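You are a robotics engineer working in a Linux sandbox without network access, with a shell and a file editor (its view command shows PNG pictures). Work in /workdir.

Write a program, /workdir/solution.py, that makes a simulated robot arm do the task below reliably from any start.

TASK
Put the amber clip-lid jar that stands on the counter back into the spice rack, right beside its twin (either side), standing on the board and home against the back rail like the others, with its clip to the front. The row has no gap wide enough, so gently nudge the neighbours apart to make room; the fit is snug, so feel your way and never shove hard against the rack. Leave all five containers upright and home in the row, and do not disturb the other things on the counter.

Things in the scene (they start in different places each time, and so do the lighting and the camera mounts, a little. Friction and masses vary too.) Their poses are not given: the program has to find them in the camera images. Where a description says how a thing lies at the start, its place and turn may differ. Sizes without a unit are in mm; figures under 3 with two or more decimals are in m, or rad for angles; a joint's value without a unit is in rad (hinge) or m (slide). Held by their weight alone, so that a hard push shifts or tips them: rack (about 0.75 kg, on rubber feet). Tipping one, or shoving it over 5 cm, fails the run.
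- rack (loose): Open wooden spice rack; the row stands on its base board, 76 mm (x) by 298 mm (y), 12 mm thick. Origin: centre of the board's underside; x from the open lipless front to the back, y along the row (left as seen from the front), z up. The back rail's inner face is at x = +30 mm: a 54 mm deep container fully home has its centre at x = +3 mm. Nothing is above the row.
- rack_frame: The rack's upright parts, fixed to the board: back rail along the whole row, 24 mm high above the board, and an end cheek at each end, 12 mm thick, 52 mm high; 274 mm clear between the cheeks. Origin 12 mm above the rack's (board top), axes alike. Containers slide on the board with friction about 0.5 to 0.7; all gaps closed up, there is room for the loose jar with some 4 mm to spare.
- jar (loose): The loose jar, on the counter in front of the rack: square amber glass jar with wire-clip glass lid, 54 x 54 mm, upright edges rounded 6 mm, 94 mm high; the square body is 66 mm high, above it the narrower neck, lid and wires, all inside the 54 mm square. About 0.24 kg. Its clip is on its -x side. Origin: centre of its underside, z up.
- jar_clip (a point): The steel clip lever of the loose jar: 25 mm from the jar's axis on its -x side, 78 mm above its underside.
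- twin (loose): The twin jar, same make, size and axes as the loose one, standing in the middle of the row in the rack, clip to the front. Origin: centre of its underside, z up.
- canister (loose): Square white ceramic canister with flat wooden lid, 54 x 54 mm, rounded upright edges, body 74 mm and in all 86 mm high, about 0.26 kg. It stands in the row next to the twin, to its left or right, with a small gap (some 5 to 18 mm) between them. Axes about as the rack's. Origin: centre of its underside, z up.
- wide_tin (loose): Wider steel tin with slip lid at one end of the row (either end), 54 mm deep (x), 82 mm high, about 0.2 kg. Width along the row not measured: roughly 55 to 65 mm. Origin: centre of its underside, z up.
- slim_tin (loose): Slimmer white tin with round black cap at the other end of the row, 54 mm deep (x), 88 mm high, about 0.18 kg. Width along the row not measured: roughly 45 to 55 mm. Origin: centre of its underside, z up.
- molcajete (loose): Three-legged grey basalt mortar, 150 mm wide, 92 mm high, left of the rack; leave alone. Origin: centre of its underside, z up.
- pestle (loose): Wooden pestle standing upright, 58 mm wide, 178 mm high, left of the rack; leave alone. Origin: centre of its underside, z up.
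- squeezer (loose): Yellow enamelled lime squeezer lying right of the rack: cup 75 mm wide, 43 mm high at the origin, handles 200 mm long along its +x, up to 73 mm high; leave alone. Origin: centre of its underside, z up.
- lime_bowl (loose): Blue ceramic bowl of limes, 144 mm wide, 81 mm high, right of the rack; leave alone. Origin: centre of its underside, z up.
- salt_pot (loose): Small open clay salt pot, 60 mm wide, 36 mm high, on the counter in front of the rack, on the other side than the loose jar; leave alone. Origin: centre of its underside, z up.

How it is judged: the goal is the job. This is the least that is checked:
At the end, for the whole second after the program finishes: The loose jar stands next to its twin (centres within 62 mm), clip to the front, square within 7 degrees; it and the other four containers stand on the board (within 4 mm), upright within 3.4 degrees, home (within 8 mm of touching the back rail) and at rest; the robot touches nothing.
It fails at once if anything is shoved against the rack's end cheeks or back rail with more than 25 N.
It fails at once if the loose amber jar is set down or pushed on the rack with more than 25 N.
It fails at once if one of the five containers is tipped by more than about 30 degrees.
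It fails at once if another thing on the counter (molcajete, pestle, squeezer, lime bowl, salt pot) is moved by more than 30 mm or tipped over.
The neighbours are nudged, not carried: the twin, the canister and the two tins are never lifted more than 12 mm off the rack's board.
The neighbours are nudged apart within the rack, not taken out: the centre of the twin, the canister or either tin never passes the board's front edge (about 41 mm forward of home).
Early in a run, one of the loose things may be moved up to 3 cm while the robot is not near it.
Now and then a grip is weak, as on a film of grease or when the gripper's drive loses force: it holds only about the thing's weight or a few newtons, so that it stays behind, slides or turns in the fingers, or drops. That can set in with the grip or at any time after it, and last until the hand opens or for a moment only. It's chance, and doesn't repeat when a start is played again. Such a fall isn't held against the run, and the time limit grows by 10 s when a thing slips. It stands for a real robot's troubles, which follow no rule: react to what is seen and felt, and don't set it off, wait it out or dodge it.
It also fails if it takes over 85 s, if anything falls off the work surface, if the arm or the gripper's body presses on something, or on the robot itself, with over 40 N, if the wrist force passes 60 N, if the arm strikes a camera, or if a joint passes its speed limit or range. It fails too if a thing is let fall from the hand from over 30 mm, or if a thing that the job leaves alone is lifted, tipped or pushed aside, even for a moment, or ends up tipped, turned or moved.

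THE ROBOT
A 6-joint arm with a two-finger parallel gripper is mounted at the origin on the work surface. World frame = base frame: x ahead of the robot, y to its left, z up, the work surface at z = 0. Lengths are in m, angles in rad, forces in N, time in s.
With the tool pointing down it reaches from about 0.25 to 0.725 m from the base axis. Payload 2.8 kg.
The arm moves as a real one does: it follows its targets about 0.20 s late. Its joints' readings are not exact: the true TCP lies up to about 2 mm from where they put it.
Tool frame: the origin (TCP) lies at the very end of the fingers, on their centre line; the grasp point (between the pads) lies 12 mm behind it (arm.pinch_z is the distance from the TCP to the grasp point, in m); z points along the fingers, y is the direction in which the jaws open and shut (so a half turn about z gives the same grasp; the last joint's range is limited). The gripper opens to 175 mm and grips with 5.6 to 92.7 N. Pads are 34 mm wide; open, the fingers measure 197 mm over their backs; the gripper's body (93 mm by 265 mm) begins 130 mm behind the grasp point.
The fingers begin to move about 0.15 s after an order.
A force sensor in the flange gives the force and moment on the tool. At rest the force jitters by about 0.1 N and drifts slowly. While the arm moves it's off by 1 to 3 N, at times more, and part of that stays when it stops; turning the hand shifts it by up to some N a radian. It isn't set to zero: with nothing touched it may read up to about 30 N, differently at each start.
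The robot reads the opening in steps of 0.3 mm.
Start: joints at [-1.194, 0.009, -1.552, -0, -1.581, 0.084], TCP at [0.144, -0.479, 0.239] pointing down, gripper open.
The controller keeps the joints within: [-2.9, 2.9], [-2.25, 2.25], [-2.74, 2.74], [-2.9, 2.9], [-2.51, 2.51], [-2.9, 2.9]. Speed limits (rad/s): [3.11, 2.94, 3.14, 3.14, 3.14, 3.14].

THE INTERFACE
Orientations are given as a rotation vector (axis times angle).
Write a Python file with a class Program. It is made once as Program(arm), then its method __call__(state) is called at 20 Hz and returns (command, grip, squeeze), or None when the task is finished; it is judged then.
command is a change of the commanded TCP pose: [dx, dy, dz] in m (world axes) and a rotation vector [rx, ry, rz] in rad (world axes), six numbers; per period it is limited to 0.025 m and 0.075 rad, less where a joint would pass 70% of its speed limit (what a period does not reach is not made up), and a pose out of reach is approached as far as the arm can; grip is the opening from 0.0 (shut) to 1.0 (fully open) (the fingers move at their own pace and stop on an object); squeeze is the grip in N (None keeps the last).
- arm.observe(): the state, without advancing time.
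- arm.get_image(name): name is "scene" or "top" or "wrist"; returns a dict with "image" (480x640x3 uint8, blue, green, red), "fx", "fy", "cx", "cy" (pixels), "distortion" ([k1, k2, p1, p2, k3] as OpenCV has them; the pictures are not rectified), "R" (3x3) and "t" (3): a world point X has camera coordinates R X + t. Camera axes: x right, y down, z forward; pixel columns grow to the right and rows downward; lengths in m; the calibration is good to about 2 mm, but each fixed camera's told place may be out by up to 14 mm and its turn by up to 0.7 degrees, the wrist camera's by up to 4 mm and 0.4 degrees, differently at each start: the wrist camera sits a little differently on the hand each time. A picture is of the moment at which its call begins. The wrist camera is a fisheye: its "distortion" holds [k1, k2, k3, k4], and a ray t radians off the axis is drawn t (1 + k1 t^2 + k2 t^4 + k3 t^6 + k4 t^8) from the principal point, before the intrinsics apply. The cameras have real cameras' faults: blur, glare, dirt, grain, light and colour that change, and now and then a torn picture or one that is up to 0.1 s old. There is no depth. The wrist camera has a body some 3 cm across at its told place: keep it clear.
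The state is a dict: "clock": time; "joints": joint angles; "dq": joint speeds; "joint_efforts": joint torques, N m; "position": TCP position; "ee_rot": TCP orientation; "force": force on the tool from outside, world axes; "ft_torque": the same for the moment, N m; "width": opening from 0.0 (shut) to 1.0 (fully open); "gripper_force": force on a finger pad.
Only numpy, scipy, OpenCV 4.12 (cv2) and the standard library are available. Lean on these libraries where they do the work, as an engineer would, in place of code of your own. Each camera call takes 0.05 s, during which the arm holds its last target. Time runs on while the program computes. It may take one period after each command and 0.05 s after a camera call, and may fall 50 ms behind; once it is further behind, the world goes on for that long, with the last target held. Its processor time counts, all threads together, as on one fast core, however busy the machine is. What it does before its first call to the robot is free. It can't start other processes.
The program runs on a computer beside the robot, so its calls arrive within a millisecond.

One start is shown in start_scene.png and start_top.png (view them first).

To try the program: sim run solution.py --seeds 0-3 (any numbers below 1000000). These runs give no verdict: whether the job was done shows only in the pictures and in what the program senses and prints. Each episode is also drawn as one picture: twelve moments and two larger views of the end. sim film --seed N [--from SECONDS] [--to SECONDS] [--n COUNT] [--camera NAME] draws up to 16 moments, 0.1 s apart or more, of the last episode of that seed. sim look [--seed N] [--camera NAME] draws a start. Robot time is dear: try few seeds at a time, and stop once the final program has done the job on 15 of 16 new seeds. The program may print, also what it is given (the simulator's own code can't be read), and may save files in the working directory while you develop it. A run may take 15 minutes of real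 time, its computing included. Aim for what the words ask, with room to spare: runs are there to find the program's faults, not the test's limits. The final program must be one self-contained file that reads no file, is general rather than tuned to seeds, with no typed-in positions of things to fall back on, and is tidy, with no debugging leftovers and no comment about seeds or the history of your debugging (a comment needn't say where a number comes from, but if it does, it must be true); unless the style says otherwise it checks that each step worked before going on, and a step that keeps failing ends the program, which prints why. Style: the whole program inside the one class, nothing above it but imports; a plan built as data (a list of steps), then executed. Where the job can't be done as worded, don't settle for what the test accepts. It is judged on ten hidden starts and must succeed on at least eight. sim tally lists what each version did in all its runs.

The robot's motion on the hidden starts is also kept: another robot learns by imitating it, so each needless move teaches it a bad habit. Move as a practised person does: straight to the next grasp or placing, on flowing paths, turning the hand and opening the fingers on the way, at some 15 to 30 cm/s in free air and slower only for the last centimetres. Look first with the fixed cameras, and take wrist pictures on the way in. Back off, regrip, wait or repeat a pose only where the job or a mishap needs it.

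View /workdir/start_scene.png

View /workdir/start_top.png

```bash
cd /workdir; ls -la; sim --help; sim run --help; sim look --help; sim film --help; nproc; python3 -V
```

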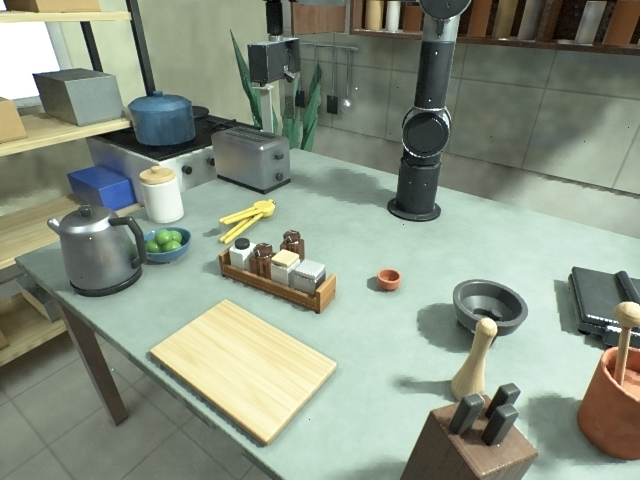

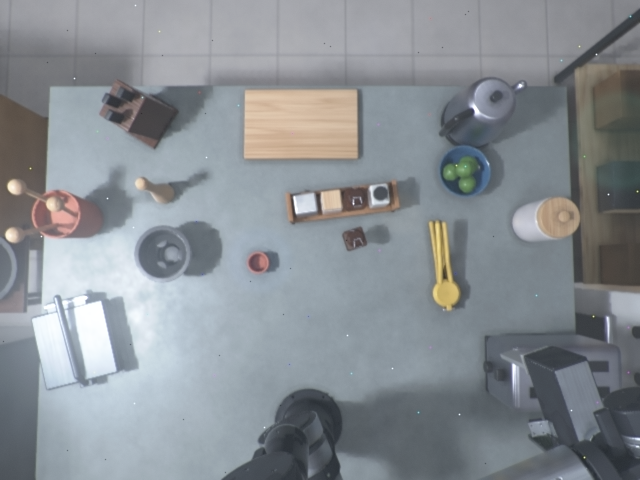

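```text
total 748
drwxr-xr-x  3 agent agent   4096 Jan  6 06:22 .
drwxr-xr-x 23 root  root    4096 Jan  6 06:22 ..
drwxr-xr-x  2 agent agent   4096 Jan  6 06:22 pics
-rw-r--r--  1 agent agent 426849 Jan  1  1970 start_scene.png
-rw-r--r--  1 agent agent 320295 Jan  1  1970 start_top.png
usage: sim [-h] {run,look,film,tally} ...

positional arguments:
  {run,look,film,tally}

options:
  -h, --help            show this help message and exit
usage: sim run [-h] [--seeds SEEDS] [--film] program

positional arguments:
  program

options:
  -h, --help     show this help message and exit
  --seeds SEEDS
  --film
usage: sim look [-h] [--seed SEED] [--camera CAMERA]

options:
  -h, --help       show this help message and exit
  --seed SEED
  --camera CAMERA
usage: sim film [-h] [--seed SEED] [--from START] [--to STOP] [--n N]
                [--camera CAMERA]

options:
  -h, --help       show this help message and exit
  --seed SEED
  --from START
  --to STOP
  --n N
  --camera CAMERA
4
Python 3.13.15
```

```bash
cd /workdir; mkdir -p data; cat > probe0.py <<'E'
import numpy as np, pickle, os, time
class Program:
    def __init__(s, arm):
        s.arm=arm
        print([a for a in dir(arm) if not a.startswith('_')], arm.pinch_z)
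    def __call__(s, st):
        d={n:[s.arm.get_image(n) for _ in range(2)] for n in ('top','scene','wrist')}
        d['st']=st
        print(st)
        for n in ('top','scene','wrist'):
            c=d[n][0]; print(n,{k:np.round(v,4).tolist() for k,v in c.items() if k!='image'}, -np.array(c['R']).T@c['t'])
        pickle.dump(d,open('data/start_%d.pkl'%(time.time()*1000%1e8),'wb'))
        return None
E
sim run probe0.py --seeds 0-7; ls data pics; sim look --seed 1 --camera wrist
```

```text
seed 0: ran (1.6 s)
  peaks (forces smoothed over 0.04 s; joint_speed as a share of its limit): {'wrist_N': 0.04, 'joint_speed': 0.0}
  printed:
    ['PlanningError', 'get_image', 'observe', 'pinch_z'] 0.0115
    {'clock': 0.0, 'joints': array([-1.19440324e+00,  8.92046964e-03, -1.55233620e+00,  1.14085432e-04,
           -1.58089961e+00,  8.35910468e-02]), 'dq': array([ 0.00141432, -0.00072812, -0.00212096, -0.00033819, -0.00135678,
           -0.00017038]), 'joint_efforts': array([ 7.35687206e-03, -3.37065291e+01,  3.14195703e+01, -1.22502959e+00,
           -5.60966020e-03,  3.69616952e-03]), 'position': array([ 0.14431909, -0.47863145,  0.23823516]), 'ee_rot': array([-2.52142301e+00,  1.87338030e+00,  6.57698468e-04]), 'force': array([  7.71021522,  14.95571841, -25.05954674]), 'ft_torque': array([ 0.5043541 , -0.02530027,  0.14098479]), 'gripper_force': 0.0, 'width': 0.9997713501772035}
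    top {'fx': 433.96, 'fy': 433.46, 'cx': 319.92, 'cy': 238.35, 'distortion': [-0.0539, 0.0591, -0.0008, 0.0007, -0.0192], 'R': [[-0.013, -0.9999, 0.0015], [-0.9979, 0.0129, -0.0641], [0.0641, -0.0023, -0.9979]], 't': [-0.0269, 0.5041, 1.1859]} [ 0.42659516 -0.03061081  1.21583047]
    scene {'fx': 387.76, 'fy': 387.22, 'cx': 327.84, 'cy': 244.24, 'distortion': [0.0, 0.0, 0.0, 0.0, 0.0], 'R': [[-0.6048, 0.7963, 0.0143], [0.4436, 0.3517, -0.8243], [-0.6614, -0.4922, -0.5659]], 't': [0.3028, -0.147, 1.3364]} [1.1322648  0.46830896 0.63084541]
    wrist {'fx': 172.9667, 'fy': 172.9667, 'cx': 319.5, 'cy': 239.5, 'distortion': [0.1158, -0.0274, 0.0, 0.0], 'R': [[-0.957, -0.2901, -0.0008], [-0.2848, 0.9393, 0.1915], [-0.0547, 0.1835, -0.9815]], 't': [0.0117, 0.4656, 0.5819]} [ 0.17569831 -0.54070284  0.48201144]
seed 1: ran (1.6 s)
  peaks (forces smoothed over 0.04 s; joint_speed as a share of its limit): {'wrist_N': 0.04, 'joint_speed': 0.0}
  printed:
    ['PlanningError', 'get_image', 'observe', 'pinch_z'] 0.0115
    {'clock': 0.0, 'joints': array([-1.19439903e+00,  8.92433092e-03, -1.55234208e+00,  1.09891558e-04,
           -1.58089842e+00,  8.36021912e-02]), 'dq': array([-0.0003147 ,  0.00049072, -0.00175219,  0.00059836,  0.00345454,
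            0.00201125]), 'joint_efforts': array([ 9.36996419e-03, -3.37187022e+01,  3.14241649e+01, -1.22365097e+00,
            4.64860922e-03,  8.62769464e-03]), 'position': array([ 0.14431875, -0.47862954,  0.23823053]), 'ee_rot': array([-2.52141572e+00,  1.87338853e+00,  6.72582018e-04]), 'force': array([  2.2649167 , -14.16026842,  -6.4593136 ]), 'ft_torque': array([ 0.04391943, -0.00410711,  0.03717942]), 'gripper_force': 0.0, 'width': 0.9997713501772035}
    top {'fx': 433.96, 'fy': 433.46, 'cx': 319.92, 'cy': 238.35, 'distortion': [-0.0539, 0.0591, -0.0008, 0.0007, -0.0192], 'R': [[-0.0199, -0.9998, -0.0075], [-0.997, 0.0204, -0.0746], [0.0748, 0.006, -0.9972]], 't': [0.0001, 0.4902, 1.1973]} [ 0.39919493 -0.01701839  1.23053791]
    scene {'fx': 387.76, 'fy': 387.22, 'cx': 327.84, 'cy': 244.24, 'distortion': [0.0, 0.0, 0.0, 0.0, 0.0], 'R': [[-0.5823, 0.8129, 0.0092], [0.4458, 0.3287, -0.8326], [-0.6798, -0.4807, -0.5538]], 't': [0.2924, -0.1684, 1.3138]} [1.13851914 0.44923198 0.58480915]
    wrist {'fx': 172.9667, 'fy': 172.9667, 'cx': 319.5, 'cy': 239.5, 'distortion': [0.1158, -0.0274, 0.0, 0.0], 'R': [[-0.957, -0.2901, -0.0008], [-0.2848, 0.9393, 0.1915], [-0.0547, 0.1835, -0.9815]], 't': [0.0117, 0.4656, 0.5819]} [ 0.17569302 -0.54070387  0.48201118]
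seed 2: ran (1.6 s)
  peaks (forces smoothed over 0.04 s; joint_speed as a share of its limit): {'wrist_N': 0.04, 'joint_speed': 0.0}
  printed:
    ['PlanningError', 'get_image', 'observe', 'pinch_z'] 0.0115
    {'clock': 0.0, 'joints': array([-1.19439335e+00,  8.92447513e-03, -1.55233937e+00,  1.13692531e-04,
           -1.58090301e+00,  8.36055714e-02]), 'dq': array([-0.0006265 , -0.00107034,  0.0019729 ,  0.00160454,  0.00224303,
           -0.00200887]), 'joint_efforts': array([ 7.39022104e-03, -3.37268852e+01,  3.14192076e+01, -1.22521466e+00,
           -4.76731867e-03, -6.70410335e-03]), 'position': array([ 0.14432262, -0.47862743,  0.23823161]), 'ee_rot': array([-2.52141446e+00,  1.87338304e+00,  6.72129865e-04]), 'force': array([ -0.57525085,  -5.47606842, -21.47949048]), 'ft_torque': array([ 0.11249099, -0.32476135,  0.08103874]), 'gripper_force': 0.0, 'width': 0.9997713501772035}
    top {'fx': 433.96, 'fy': 433.46, 'cx': 319.92, 'cy': 238.35, 'distortion': [-0.0539, 0.0591, -0.0008, 0.0007, -0.0192], 'R': [[0.0133, -0.9996, 0.0236], [-0.9972, -0.015, -0.0732], [0.0736, -0.0226, -0.997]], 't': [-0.0389, 0.5076, 1.2103]} [ 0.41763746 -0.00388893  1.2447853 ]
    scene {'fx': 387.76, 'fy': 387.22, 'cx': 327.84, 'cy': 244.24, 'distortion': [0.0, 0.0, 0.0, 0.0, 0.0], 'R': [[-0.6049, 0.7961, -0.0158], [0.4511, 0.3263, -0.8307], [-0.6562, -0.5096, -0.5565]], 't': [0.3218, -0.1697, 1.3378]} [1.14900954 0.48091172 0.60868292]
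    wrist {'fx': 172.9667, 'fy': 172.9667, 'cx': 319.5, 'cy': 239.5, 'distortion': [0.1158, -0.0274, 0.0, 0.0], 'R': [[-0.957, -0.2901, -0.0008], [-0.2848, 0.9393, 0.1915], [-0.0547, 0.1835, -0.9815]], 't': [0.0117, 0.4656, 0.5819]} [ 0.17568751 -0.54070841  0.48201126]
seed 3: ran (1.6 s)
  peaks (forces smoothed over 0.04 s; joint_speed as a share of its limit): {'wrist_N': 0.04, 'joint_speed': 0.0}
  printed:
    ['PlanningError', 'get_image', 'observe', 'pinch_z'] 0.0115
    {'clock': 0.0, 'joints': array([-1.19439744e+00,  8.92371703e-03, -1.55234358e+00,  1.13213719e-04,
           -1.58089275e+00,  8.35999712e-02]), 'dq': array([-0.00103826,  0.00129923,  0.00065654,  0.00210225,  0.00023408,
           -0.00142171]), 'joint_efforts': array([-3.79495358e-04, -3.37406333e+01,  3.14171162e+01, -1.21479984e+00,
           -3.86683420e-04, -1.34837279e-03]), 'position': array([ 0.14432141, -0.47863043,  0.23822993]), 'ee_rot': array([-2.52141908e+00,  1.87338352e+00,  6.63443428e-04]), 'force': array([ 7.02955317, -0.07874314,  0.55787671]), 'ft_torque': array([-0.01235778, -0.08919816,  0.06293617]), 'gripper_force': 0.0, 'width': 0.9997713501772035}
    top {'fx': 433.96, 'fy': 433.46, 'cx': 319.92, 'cy': 238.35, 'distortion': [-0.0539, 0.0591, -0.0008, 0.0007, -0.0192], 'R': [[0.0237, -0.9997, -0.0047], [-0.9989, -0.0235, -0.0399], [0.0398, 0.0056, -0.9992]], 't': [-0.0245, 0.4784, 1.226]} [ 0.4297363  -0.02018915  1.24400797]
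    scene {'fx': 387.76, 'fy': 387.22, 'cx': 327.84, 'cy': 244.24, 'distortion': [0.0, 0.0, 0.0, 0.0, 0.0], 'R': [[-0.6012, 0.7991, -0.0097], [0.4513, 0.3294, -0.8294], [-0.6595, -0.503, -0.5586]], 't': [0.3244, -0.1669, 1.3351]} [1.15083644 0.46727773 0.61053694]
    wrist {'fx': 172.9667, 'fy': 172.9667, 'cx': 319.5, 'cy': 239.5, 'distortion': [0.1158, -0.0274, 0.0, 0.0], 'R': [[-0.957, -0.2901, -0.0008], [-0.2848, 0.9393, 0.1915], [-0.0547, 0.1835, -0.9815]], 't': [0.0117, 0.4656, 0.5819]} [ 0.17569483 -0.5407032   0.48201124]
seed 4: ran (1.6 s)
  peaks (forces smoothed over 0.04 s; joint_speed as a share of its limit): {'wrist_N': 0.04, 'joint_speed': 0.0}
  printed:
    ['PlanningError', 'get_image', 'observe', 'pinch_z'] 0.0115
    {'clock': 0.0, 'joints': array([-1.19439803e+00,  8.92450830e-03, -1.55234056e+00,  1.16592095e-04,
           -1.58089754e+00,  8.35996839e-02]), 'dq': array([-0.00010924,  0.00064204, -0.00032826, -0.00041364, -0.000426  ,
            0.00042437]), 'joint_efforts': array([ 5.77126748e-03, -3.37340879e+01,  3.14170746e+01, -1.22153330e+00,
           -1.30693870e-02, -5.09707812e-03]), 'position': array([ 0.14432212, -0.47862929,  0.23823086]), 'ee_rot': array([-2.52141543e+00,  1.87338134e+00,  6.64067086e-04]), 'force': array([-17.43772866,  -1.41253735,  -5.30104577]), 'ft_torque': array([-0.07818102,  0.4781588 ,  0.14360816]), 'gripper_force': 0.0, 'width': 0.9997713501772035}
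    top {'fx': 433.96, 'fy': 433.46, 'cx': 319.92, 'cy': 238.35, 'distortion': [-0.0539, 0.0591, -0.0008, 0.0007, -0.0192], 'R': [[0.0068, -0.9998, -0.0163], [-0.9969, -0.0055, -0.0781], [0.078, 0.0168, -0.9968]], 't': [-0.0139, 0.4966, 1.1957]} [ 0.40189157 -0.03128279  1.23043025]
    scene {'fx': 387.76, 'fy': 387.22, 'cx': 327.84, 'cy': 244.24, 'distortion': [0.0, 0.0, 0.0, 0.0, 0.0], 'R': [[-0.587, 0.8096, -0.0051], [0.4382, 0.3124, -0.8429], [-0.6808, -0.497, -0.5381]], 't': [0.2801, -0.1358, 1.3567]} [1.14755294 0.48993578 0.61702611]
    wrist {'fx': 172.9667, 'fy': 172.9667, 'cx': 319.5, 'cy': 239.5, 'distortion': [0.1158, -0.0274, 0.0, 0.0], 'R': [[-0.957, -0.2901, -0.0008], [-0.2848, 0.9393, 0.1915], [-0.0547, 0.1835, -0.9815]], 't': [0.0117, 0.4656, 0.5819]} [ 0.17569276 -0.54070347  0.48201112]
seed 5: ran (1.6 s)
  peaks (forces smoothed over 0.04 s; joint_speed as a share of its limit): {'wrist_N': 0.04, 'joint_speed': 0.0}
  printed:
    ['PlanningError', 'get_image', 'observe', 'pinch_z'] 0.0115
    {'clock': 0.0, 'joints': array([-1.19439712e+00,  8.92004076e-03, -1.55234165e+00,  1.06788520e-04,
           -1.58089674e+00,  8.35943899e-02]), 'dq': array([ 0.00084343,  0.00268874, -0.00083605, -0.00152919,  0.00149861,
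           -0.00020969]), 'joint_efforts': array([ 6.68950819e-03, -3.37511020e+01,  3.14077764e+01, -1.21725460e+00,
           -1.55609461e-02,  4.30479025e-03]), 'position': array([ 0.14431888, -0.47863073,  0.23823304]), 'ee_rot': array([-2.52142960e+00,  1.87337992e+00,  6.66618292e-04]), 'force': array([  3.47921576, -17.61160319,  -3.42304846]), 'ft_torque': array([-1.20399619, -0.13389463, -0.54373789]), 'gripper_force': 0.0, 'width': 0.9997713501772035}
    top {'fx': 433.96, 'fy': 433.46, 'cx': 319.92, 'cy': 238.35, 'distortion': [-0.0539, 0.0591, -0.0008, 0.0007, -0.0192], 'R': [[-0.0216, -0.9996, 0.0176], [-0.9979, 0.0205, -0.0612], [0.0609, -0.0189, -0.998]], 't': [-0.0204, 0.4873, 1.1927]} [ 0.4133021  -0.00778627  1.22045363]
    scene {'fx': 387.76, 'fy': 387.22, 'cx': 327.84, 'cy': 244.24, 'distortion': [0.0, 0.0, 0.0, 0.0, 0.0], 'R': [[-0.6234, 0.7817, 0.0189], [0.4198, 0.355, -0.8353], [-0.6596, -0.5128, -0.5495]], 't': [0.3401, -0.1309, 1.3271]} [1.14241403 0.46116116 0.61339078]
    wrist {'fx': 172.9667, 'fy': 172.9667, 'cx': 319.5, 'cy': 239.5, 'distortion': [0.1158, -0.0274, 0.0, 0.0], 'R': [[-0.957, -0.2901, -0.0008], [-0.2848, 0.9393, 0.1915], [-0.0547, 0.1835, -0.9815]], 't': [0.0117, 0.4656, 0.5819]} [ 0.17569084 -0.54070751  0.48201141]
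seed 6: ran (1.6 s)
  peaks (forces smoothed over 0.04 s; joint_speed as a share of its limit): {'wrist_N': 0.04, 'joint_speed': 0.0}
  printed:
    ['PlanningError', 'get_image', 'observe', 'pinch_z'] 0.0115
    {'clock': 0.0, 'joints': array([-1.19440362e+00,  8.91934874e-03, -1.55234181e+00,  1.11406179e-04,
           -1.58090441e+00,  8.36048442e-02]), 'dq': array([-1.18763633e-03,  2.20565996e-03,  5.67112635e-04, -6.11057947e-04,
           -7.29999223e-05,  6.10905547e-04]), 'joint_efforts': array([ 2.88460081e-03, -3.37350677e+01,  3.14185933e+01, -1.21283378e+00,
            4.11703127e-03,  4.13395814e-03]), 'position': array([ 0.14431637, -0.47862805,  0.23823308]), 'ee_rot': array([-2.52140761e+00,  1.87339665e+00,  6.72300540e-04]), 'force': array([-7.863301  , 19.85894444,  2.22196184]), 'ft_torque': array([ 0.61252269,  0.2987375 , -0.56251517]), 'gripper_force': 0.0, 'width': 0.9997713501772035}
    top {'fx': 433.96, 'fy': 433.46, 'cx': 319.92, 'cy': 238.35, 'distortion': [-0.0539, 0.0591, -0.0008, 0.0007, -0.0192], 'R': [[0.0159, -0.9999, 0.0066], [-0.9986, -0.0162, -0.0512], [0.0513, -0.0058, -0.9987]], 't': [-0.0468, 0.4987, 1.2044]} [ 0.43693122 -0.03178708  1.22858504]
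    scene {'fx': 387.76, 'fy': 387.22, 'cx': 327.84, 'cy': 244.24, 'distortion': [0.0, 0.0, 0.0, 0.0, 0.0], 'R': [[-0.5983, 0.8013, 0.0005], [0.4538, 0.3394, -0.824], [-0.6604, -0.4928, -0.5666]], 't': [0.3033, -0.1619, 1.3339]} [1.13581026 0.46924782 0.62224958]
    wrist {'fx': 172.9667, 'fy': 172.9667, 'cx': 319.5, 'cy': 239.5, 'distortion': [0.1158, -0.0274, 0.0, 0.0], 'R': [[-0.957, -0.2901, -0.0008], [-0.2848, 0.9393, 0.1915], [-0.0547, 0.1835, -0.9815]], 't': [0.0117, 0.4656, 0.5819]} [ 0.17569364 -0.54070314  0.48201115]
seed 7: ran (1.6 s)
  peaks (forces smoothed over 0.04 s; joint_speed as a share of its limit): {'wrist_N': 0.04, 'joint_speed': 0.0}
  printed:
    ['PlanningError', 'get_image', 'observe', 'pinch_z'] 0.0115
    {'clock': 0.0, 'joints': array([-1.19440207e+00,  8.92465200e-03, -1.55234270e+00,  1.05170511e-04,
           -1.58089751e+00,  8.35957543e-02]), 'dq': array([-0.00083302,  0.00014442,  0.00051502,  0.00092759,  0.00280125,
           -0.00161566]), 'joint_efforts': array([ 5.53021939e-03, -3.37246013e+01,  3.14110690e+01, -1.20398064e+00,
           -1.18804645e-02, -1.29271306e-02]), 'position': array([ 0.14431554, -0.47863078,  0.2382303 ]), 'ee_rot': array([-2.52142205e+00,  1.87338670e+00,  6.76534374e-04]), 'force': array([  4.1650916 , -13.95536289,   1.56155527]), 'ft_torque': array([-0.32392568, -0.11613644, -0.13518374]), 'gripper_force': 0.0, 'width': 0.9997713501772035}
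    top {'fx': 433.96, 'fy': 433.46, 'cx': 319.92, 'cy': 238.35, 'distortion': [-0.0539, 0.0591, -0.0008, 0.0007, -0.0192], 'R': [[0.0335, -0.9993, -0.0141], [-0.9959, -0.0322, -0.0844], [0.0839, 0.0169, -0.9963]], 't': [-0.0267, 0.4941, 1.1796]} [ 0.39397996 -0.03067345  1.21662547]
    scene {'fx': 387.76, 'fy': 387.22, 'cx': 327.84, 'cy': 244.24, 'distortion': [0.0, 0.0, 0.0, 0.0, 0.0], 'R': [[-0.596, 0.8028, -0.0167], [0.4449, 0.3128, -0.8392], [-0.6685, -0.5076, -0.5436]], 't': [0.3124, -0.151, 1.3029]} [1.12437295 0.45773288 0.5867773 ]
    wrist {'fx': 172.9667, 'fy': 172.9667, 'cx': 319.5, 'cy': 239.5, 'distortion': [0.1158, -0.0274, 0.0, 0.0], 'R': [[-0.957, -0.2901, -0.0008], [-0.2848, 0.9393, 0.1915], [-0.0547, 0.1835, -0.9815]], 't': [0.0117, 0.4656, 0.5819]} [ 0.17568855 -0.54070186  0.48201063]
8 run
data:
start_16631072.pkl
start_16631768.pkl
start_16631985.pkl
start_16632402.pkl
start_16665788.pkl
start_16666900.pkl
start_16666929.pkl
start_16667154.pkl

pics:
picture: /workdir/pics/look_1.png
```

```bash
cd /workdir; cat > v0.py <<'E'
import pickle,glob,cv2,numpy as np
fs=sorted(glob.glob('data/start_*'))
T=[];S=[]
for f in fs:
    d=pickle.load(open(f,'rb'))
    T.append(cv2.resize(d['top'][0]['image'][140:300,220:460],None,fx=3,fy=3,interpolation=cv2.INTER_CUBIC))
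    S.append(cv2.resize(d['scene'][0]['image'][190:350,180:420],None,fx=3,fy=3,interpolation=cv2.INTER_CUBIC))
cv2.imwrite('pics/T.png',np.vstack([np.hstack(T[i:i+2]) for i in range(0,8,2)]))
cv2.imwrite('pics/S.png',np.vstack([np.hstack(S[i:i+2]) for i in range(0,8,2)]))
E
python3 v0.py
```

View /workdir/pics/T.png

View /workdir/pics/S.png

View /workdir/pics/look_1.png

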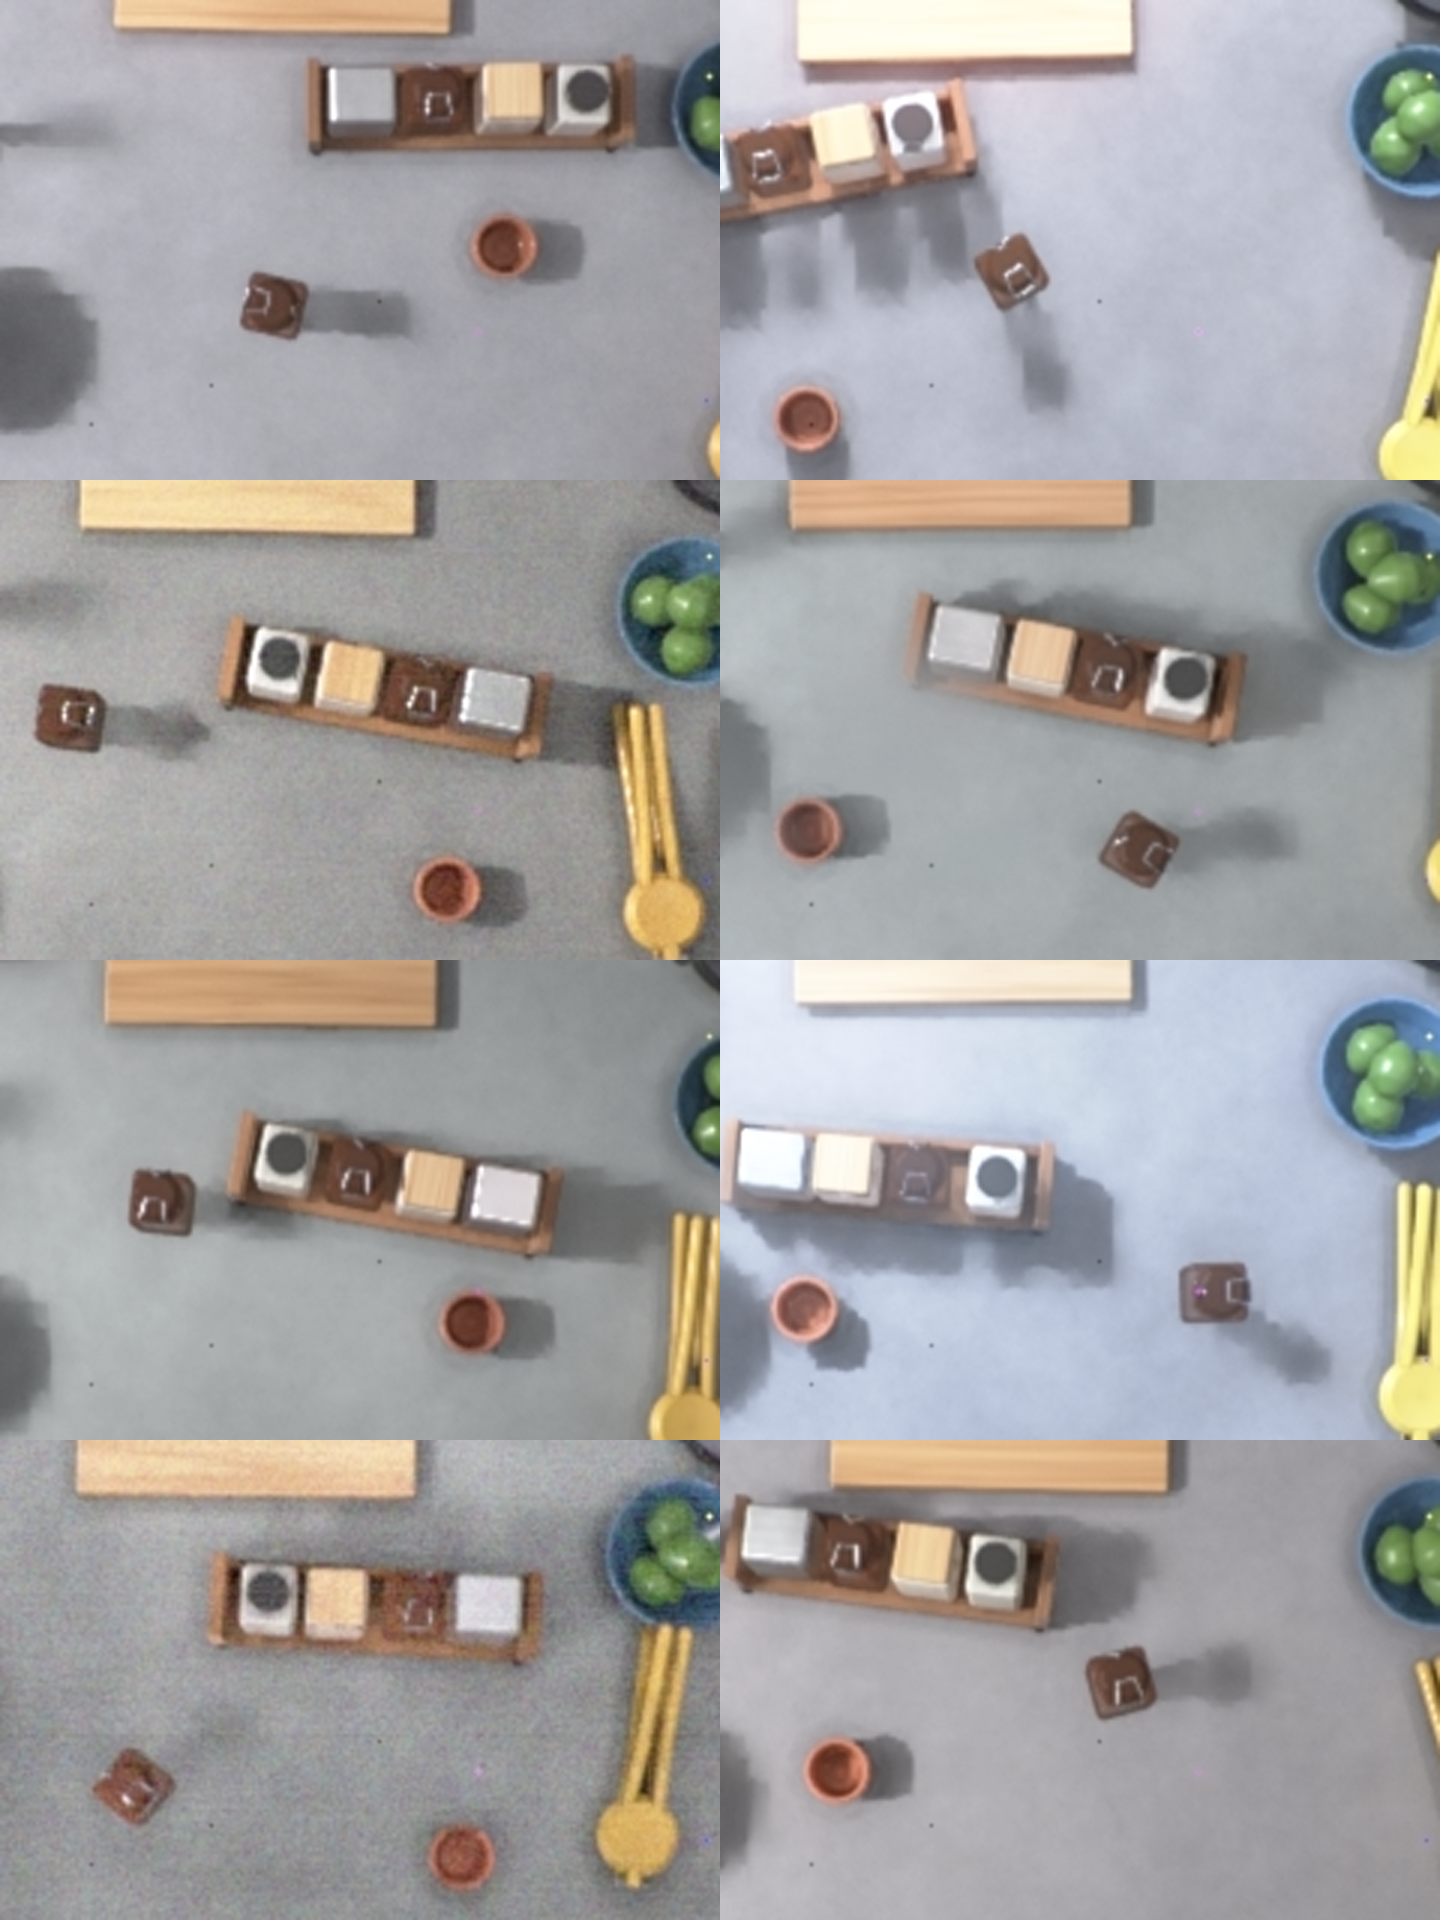

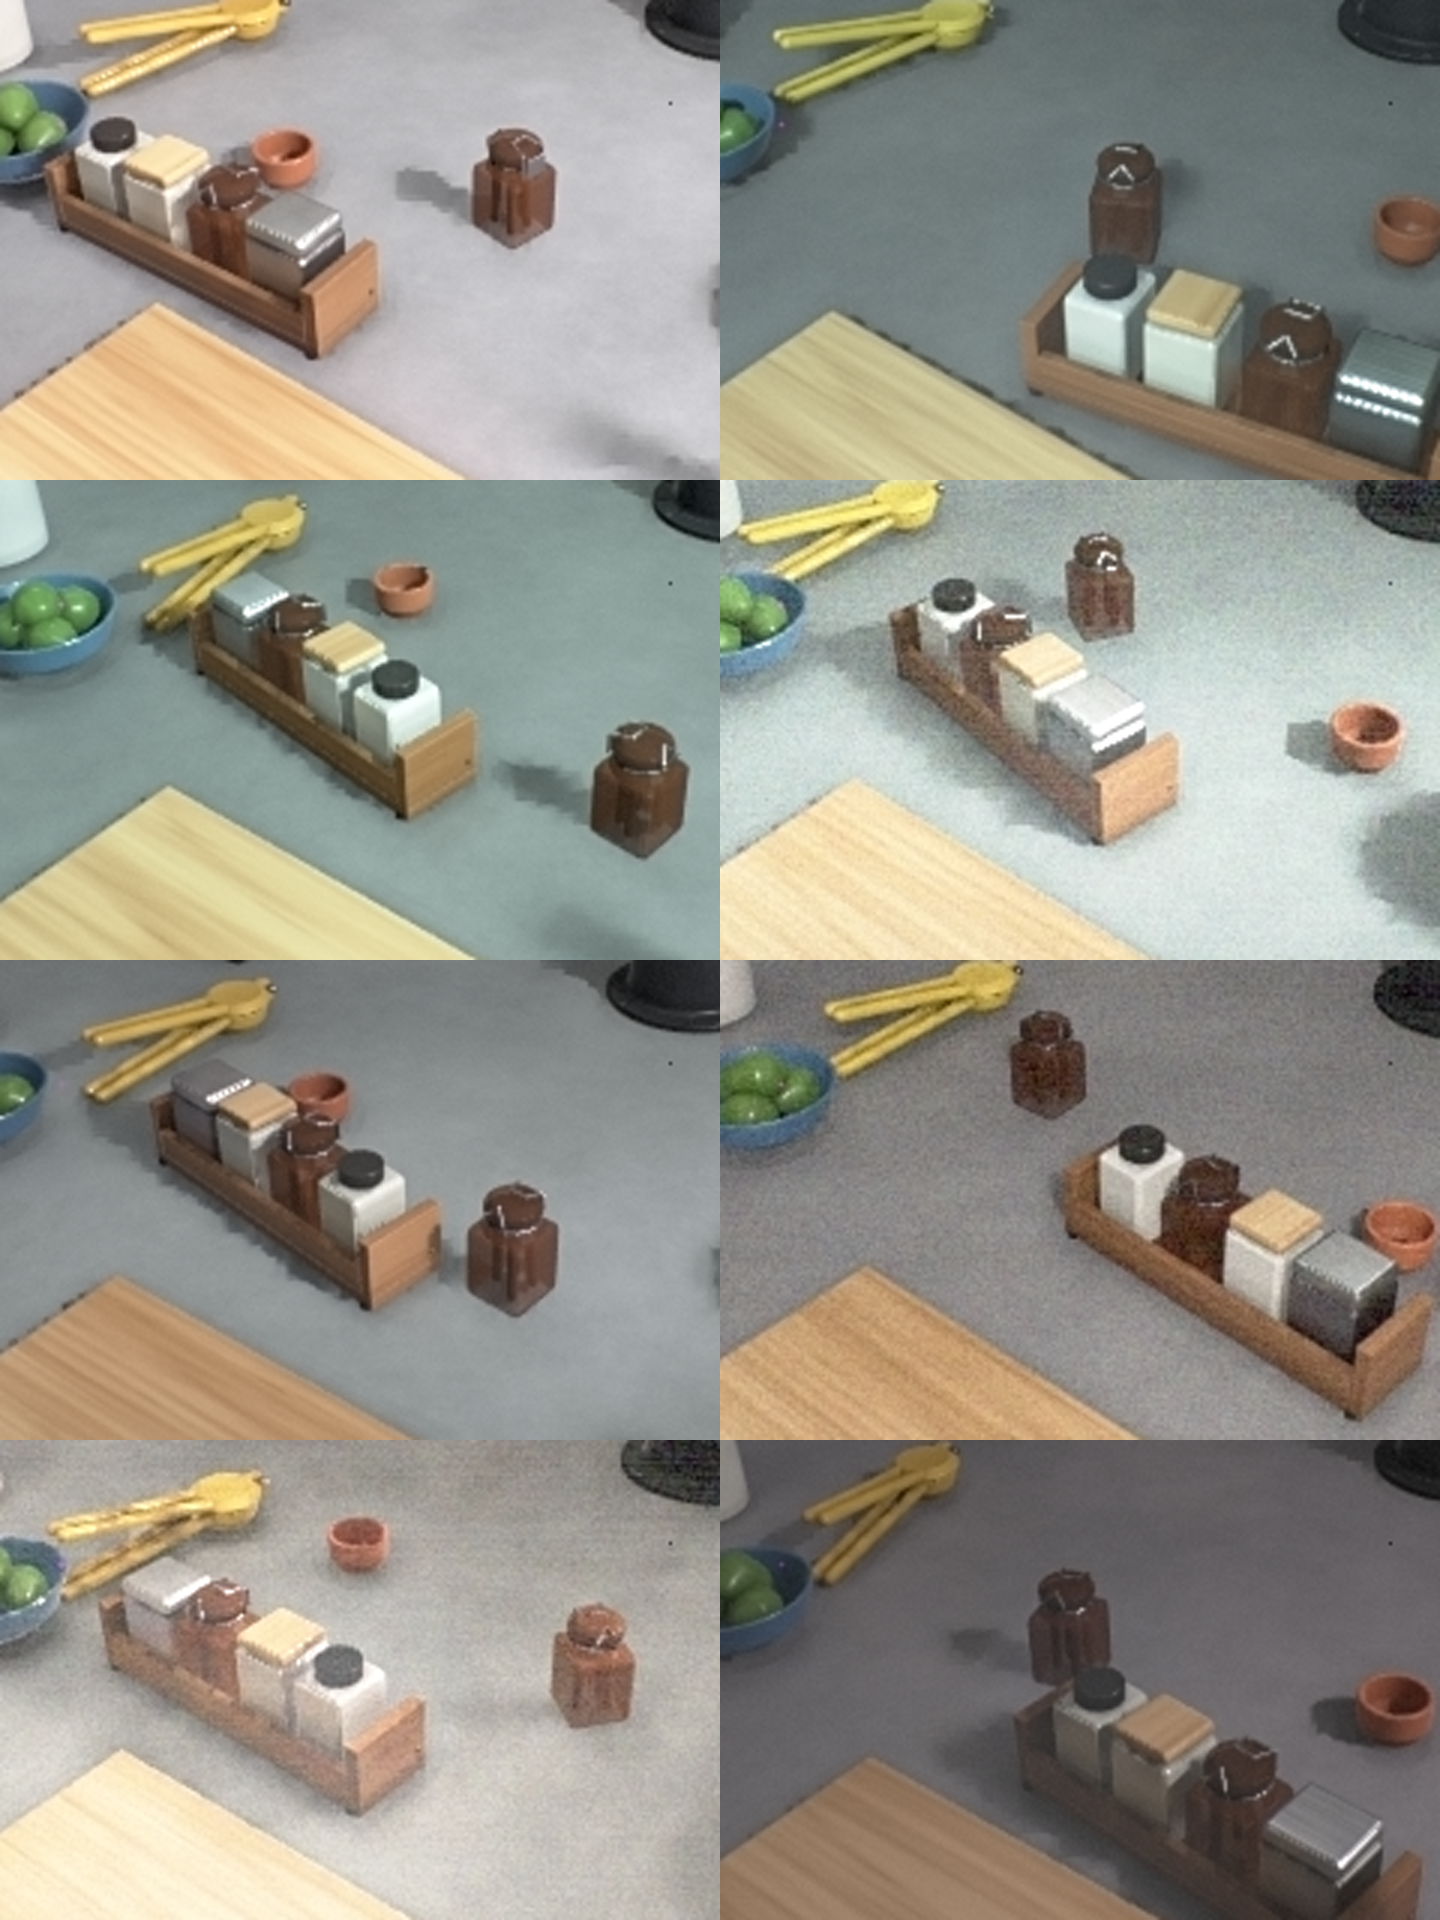

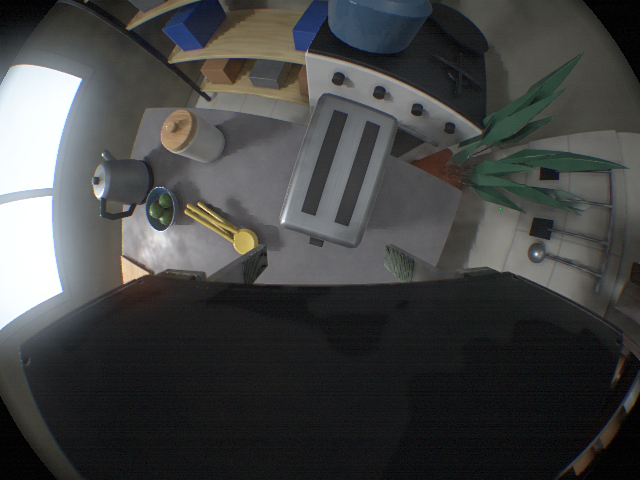

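```bash
cd /workdir; cat > v1.py <<'E'
import pickle,glob,cv2,numpy as np
fs=sorted(glob.glob('data/start_*'))
def proj(c,X):
    P=X@np.array(c['R']).T+c['t']
    x,y=P[...,0]/P[...,2],P[...,1]/P[...,2]
    k1,k2,p1,p2,k3=c['distortion'];r=x*x+y*y;g=1+r*(k1+r*(k2+r*k3))
    return np.stack([c['fx']*(x*g+2*p1*x*y+p2*(r+2*x*x))+c['cx'],c['fy']*(y*g+p1*(r+2*y*y)+2*p2*x*y)+c['cy']],-1)
O=[]
for f in fs:
    d=pickle.load(open(f,'rb'));c=d['top'][0]
    xs=np.arange(.2,.8,.002);ys=np.arange(-.45,.45,.002)
    G=np.stack(np.meshgrid(xs,ys,[.05],indexing='ij'),-1)[:,:,0]
    uv=proj(c,G).astype('f4')
    im=cv2.remap(c['image'],uv,None,cv2.INTER_LINEAR)
    L=np.log(cv2.GaussianBlur(im.astype('f4'),(0,0),1)+8)
    L-=np.median(L.reshape(-1,3),0)
    red=L[...,2]-.5*L[...,1]-.5*L[...,0]
    m=(red>.12).astype('u1')
    cs,_=cv2.findContours(m,cv2.RETR_EXTERNAL,cv2.CHAIN_APPROX_NONE)
    print(f)
    for k in cs:
        if cv2.contourArea(k)>200:
            (a,b),(w,h),t=cv2.minAreaRect(k);mm=np.zeros_like(m);cv2.drawContours(mm,[k],0,1,-1)
            print('  ',round(.2+b*.002,3),round(-.45+a*.002,3),round(w*2),round(h*2),round(t),round(cv2.contourArea(k)/w/h,2),np.median(L[mm>0],0).round(2))
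    O.append(np.hstack([im,cv2.cvtColor(np.clip(red*400+60,0,255).astype('u1'),cv2.COLOR_GRAY2BGR)]))
cv2.imwrite('pics/T.png',np.vstack([np.hstack(O[i:i+2]) for i in range(0,8,2)]))
E
python3 v1.py
```

View /workdir/pics/T.png

```text
data/start_16631072.pkl
   0.778 0.417 44 62 90 0.74 [-0.97 -0.9  -0.7 ]
   0.759 0.01 82 320 90 0.97 [-0.19  0.08  0.29]
   0.659 -0.166 88 307 88 0.63 [-0.66 -0.51 -0.31]
   0.621 0.378 104 52 18 0.68 [-0.51 -0.3  -0.15]
   0.528 -0.2 60 64 90 0.83 [-0.7  -0.53 -0.24]
   0.468 0.011 53 53 12 0.89 [-0.86 -0.76 -0.52]
   0.42 -0.418 244 64 90 0.53 [-0.49 -0.04  0.17]
data/start_16631768.pkl
   0.773 0.431 54 34 90 0.66 [-0.89 -0.85 -0.73]
   0.638 0.437 56 22 90 0.73 [-0.53 -0.31 -0.16]
   0.661 0.096 152 495 74 0.34 [-0.42 -0.31 -0.11]
   0.512 -0.001 56 55 59 0.82 [-0.72 -0.6  -0.35]
   0.38 0.186 64 63 63 0.77 [-0.62 -0.5  -0.19]
   0.404 -0.39 80 246 18 0.66 [-0.3   0.2   0.26]
data/start_16631985.pkl
   0.784 0.429 38 32 0 0.73 [-0.67 -0.59 -0.39]
   0.766 0.02 68 320 90 0.99 [0.07 0.31 0.41]
   0.669 0.383 105 55 25 0.65 [-0.45 -0.23 -0.06]
   0.556 0.183 60 56 8 0.83 [-0.75 -0.64 -0.35]
   0.587 -0.107 311 88 10 0.64 [-0.51 -0.35 -0.15]
   0.404 -0.168 64 68 90 0.78 [-0.59 -0.47 -0.1 ]
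   0.46 -0.363 248 81 86 0.68 [-0.39  0.07  0.25]
data/start_16632402.pkl
   0.783 0.424 48 34 0 0.71 [-0.83 -0.75 -0.54]
   0.763 0.018 74 316 90 0.99 [-0.17  0.06  0.3 ]
   0.69 0.37 114 56 24 0.64 [-0.5  -0.34 -0.16]
   0.632 0.057 19 74 9 0.7 [-0.23 -0.14  0.05]
   0.591 -0.104 265 88 11 0.65 [-0.48 -0.31 -0.11]
   0.454 0.157 60 62 90 0.79 [-0.57 -0.49 -0.21]
   0.434 -0.138 54 55 32 0.89 [-0.76 -0.69 -0.46]
   0.485 -0.422 246 56 90 0.71 [-0.39  0.11  0.25]
data/start_16665788.pkl
   0.773 0.415 54 66 90 0.68 [-0.98 -0.93 -0.77]
   0.753 0.018 94 312 90 0.99 [-0.23  0.01  0.24]
   0.623 0.424 50 48 90 0.86 [-0.64 -0.42 -0.23]
   0.544 0.117 57 53 7 0.87 [-0.71 -0.65 -0.43]
   0.56 -0.096 304 85 10 0.65 [-0.51 -0.38 -0.18]
   0.436 -0.168 60 64 90 0.78 [-0.72 -0.6  -0.25]
   0.416 -0.363 244 78 90 0.68 [-0.44  0.01  0.2 ]
data/start_16666900.pkl
   0.781 0.426 38 44 90 0.64 [-0.9  -0.83 -0.72]
   0.758 0.015 84 306 90 0.97 [0.02 0.19 0.29]
   0.659 0.406 102 47 38 0.66 [-0.4  -0.24 -0.12]
   0.577 0.23 19 74 2 0.73 [-0.12 -0.01  0.13]
   0.558 0.074 272 80 4 0.58 [-0.45 -0.37 -0.23]
   0.449 -0.204 50 56 90 0.92 [-0.73 -0.68 -0.5 ]
   0.441 0.165 64 62 45 0.8 [-0.53 -0.38 -0.07]
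   0.424 -0.387 244 78 90 0.68 [-0.38  0.12  0.21]
data/start_16666929.pkl
   0.774 0.418 52 60 90 0.72 [-0.69 -0.65 -0.51]
   0.757 0.016 86 316 90 0.99 [0.12 0.33 0.46]
   0.672 0.381 111 55 38 0.63 [-0.16 -0.02  0.13]
   0.616 -0.105 308 89 2 0.64 [-0.42 -0.26 -0.05]
   0.449 0.113 58 60 40 0.87 [-0.5  -0.42 -0.14]
   0.483 -0.361 82 245 13 0.64 [-0.37  0.04  0.22]
   0.39 -0.186 64 64 90 0.79 [-0.61 -0.43 -0.05]
data/start_16667154.pkl
   0.774 0.417 52 62 90 0.7 [-1.33 -1.16 -0.85]
   0.757 0.017 86 314 90 0.98 [-0.14  0.14  0.31]
   0.655 0.36 112 55 23 0.64 [-0.57 -0.35 -0.18]
   0.648 0.115 310 87 6 0.63 [-0.51 -0.35 -0.18]
   0.545 -0.099 54 57 74 0.87 [-0.77 -0.66 -0.46]
   0.456 0.152 64 64 90 0.79 [-0.58 -0.45 -0.06]
   0.459 -0.416 246 63 78 0.74 [-0.44  0.03  0.18]
```

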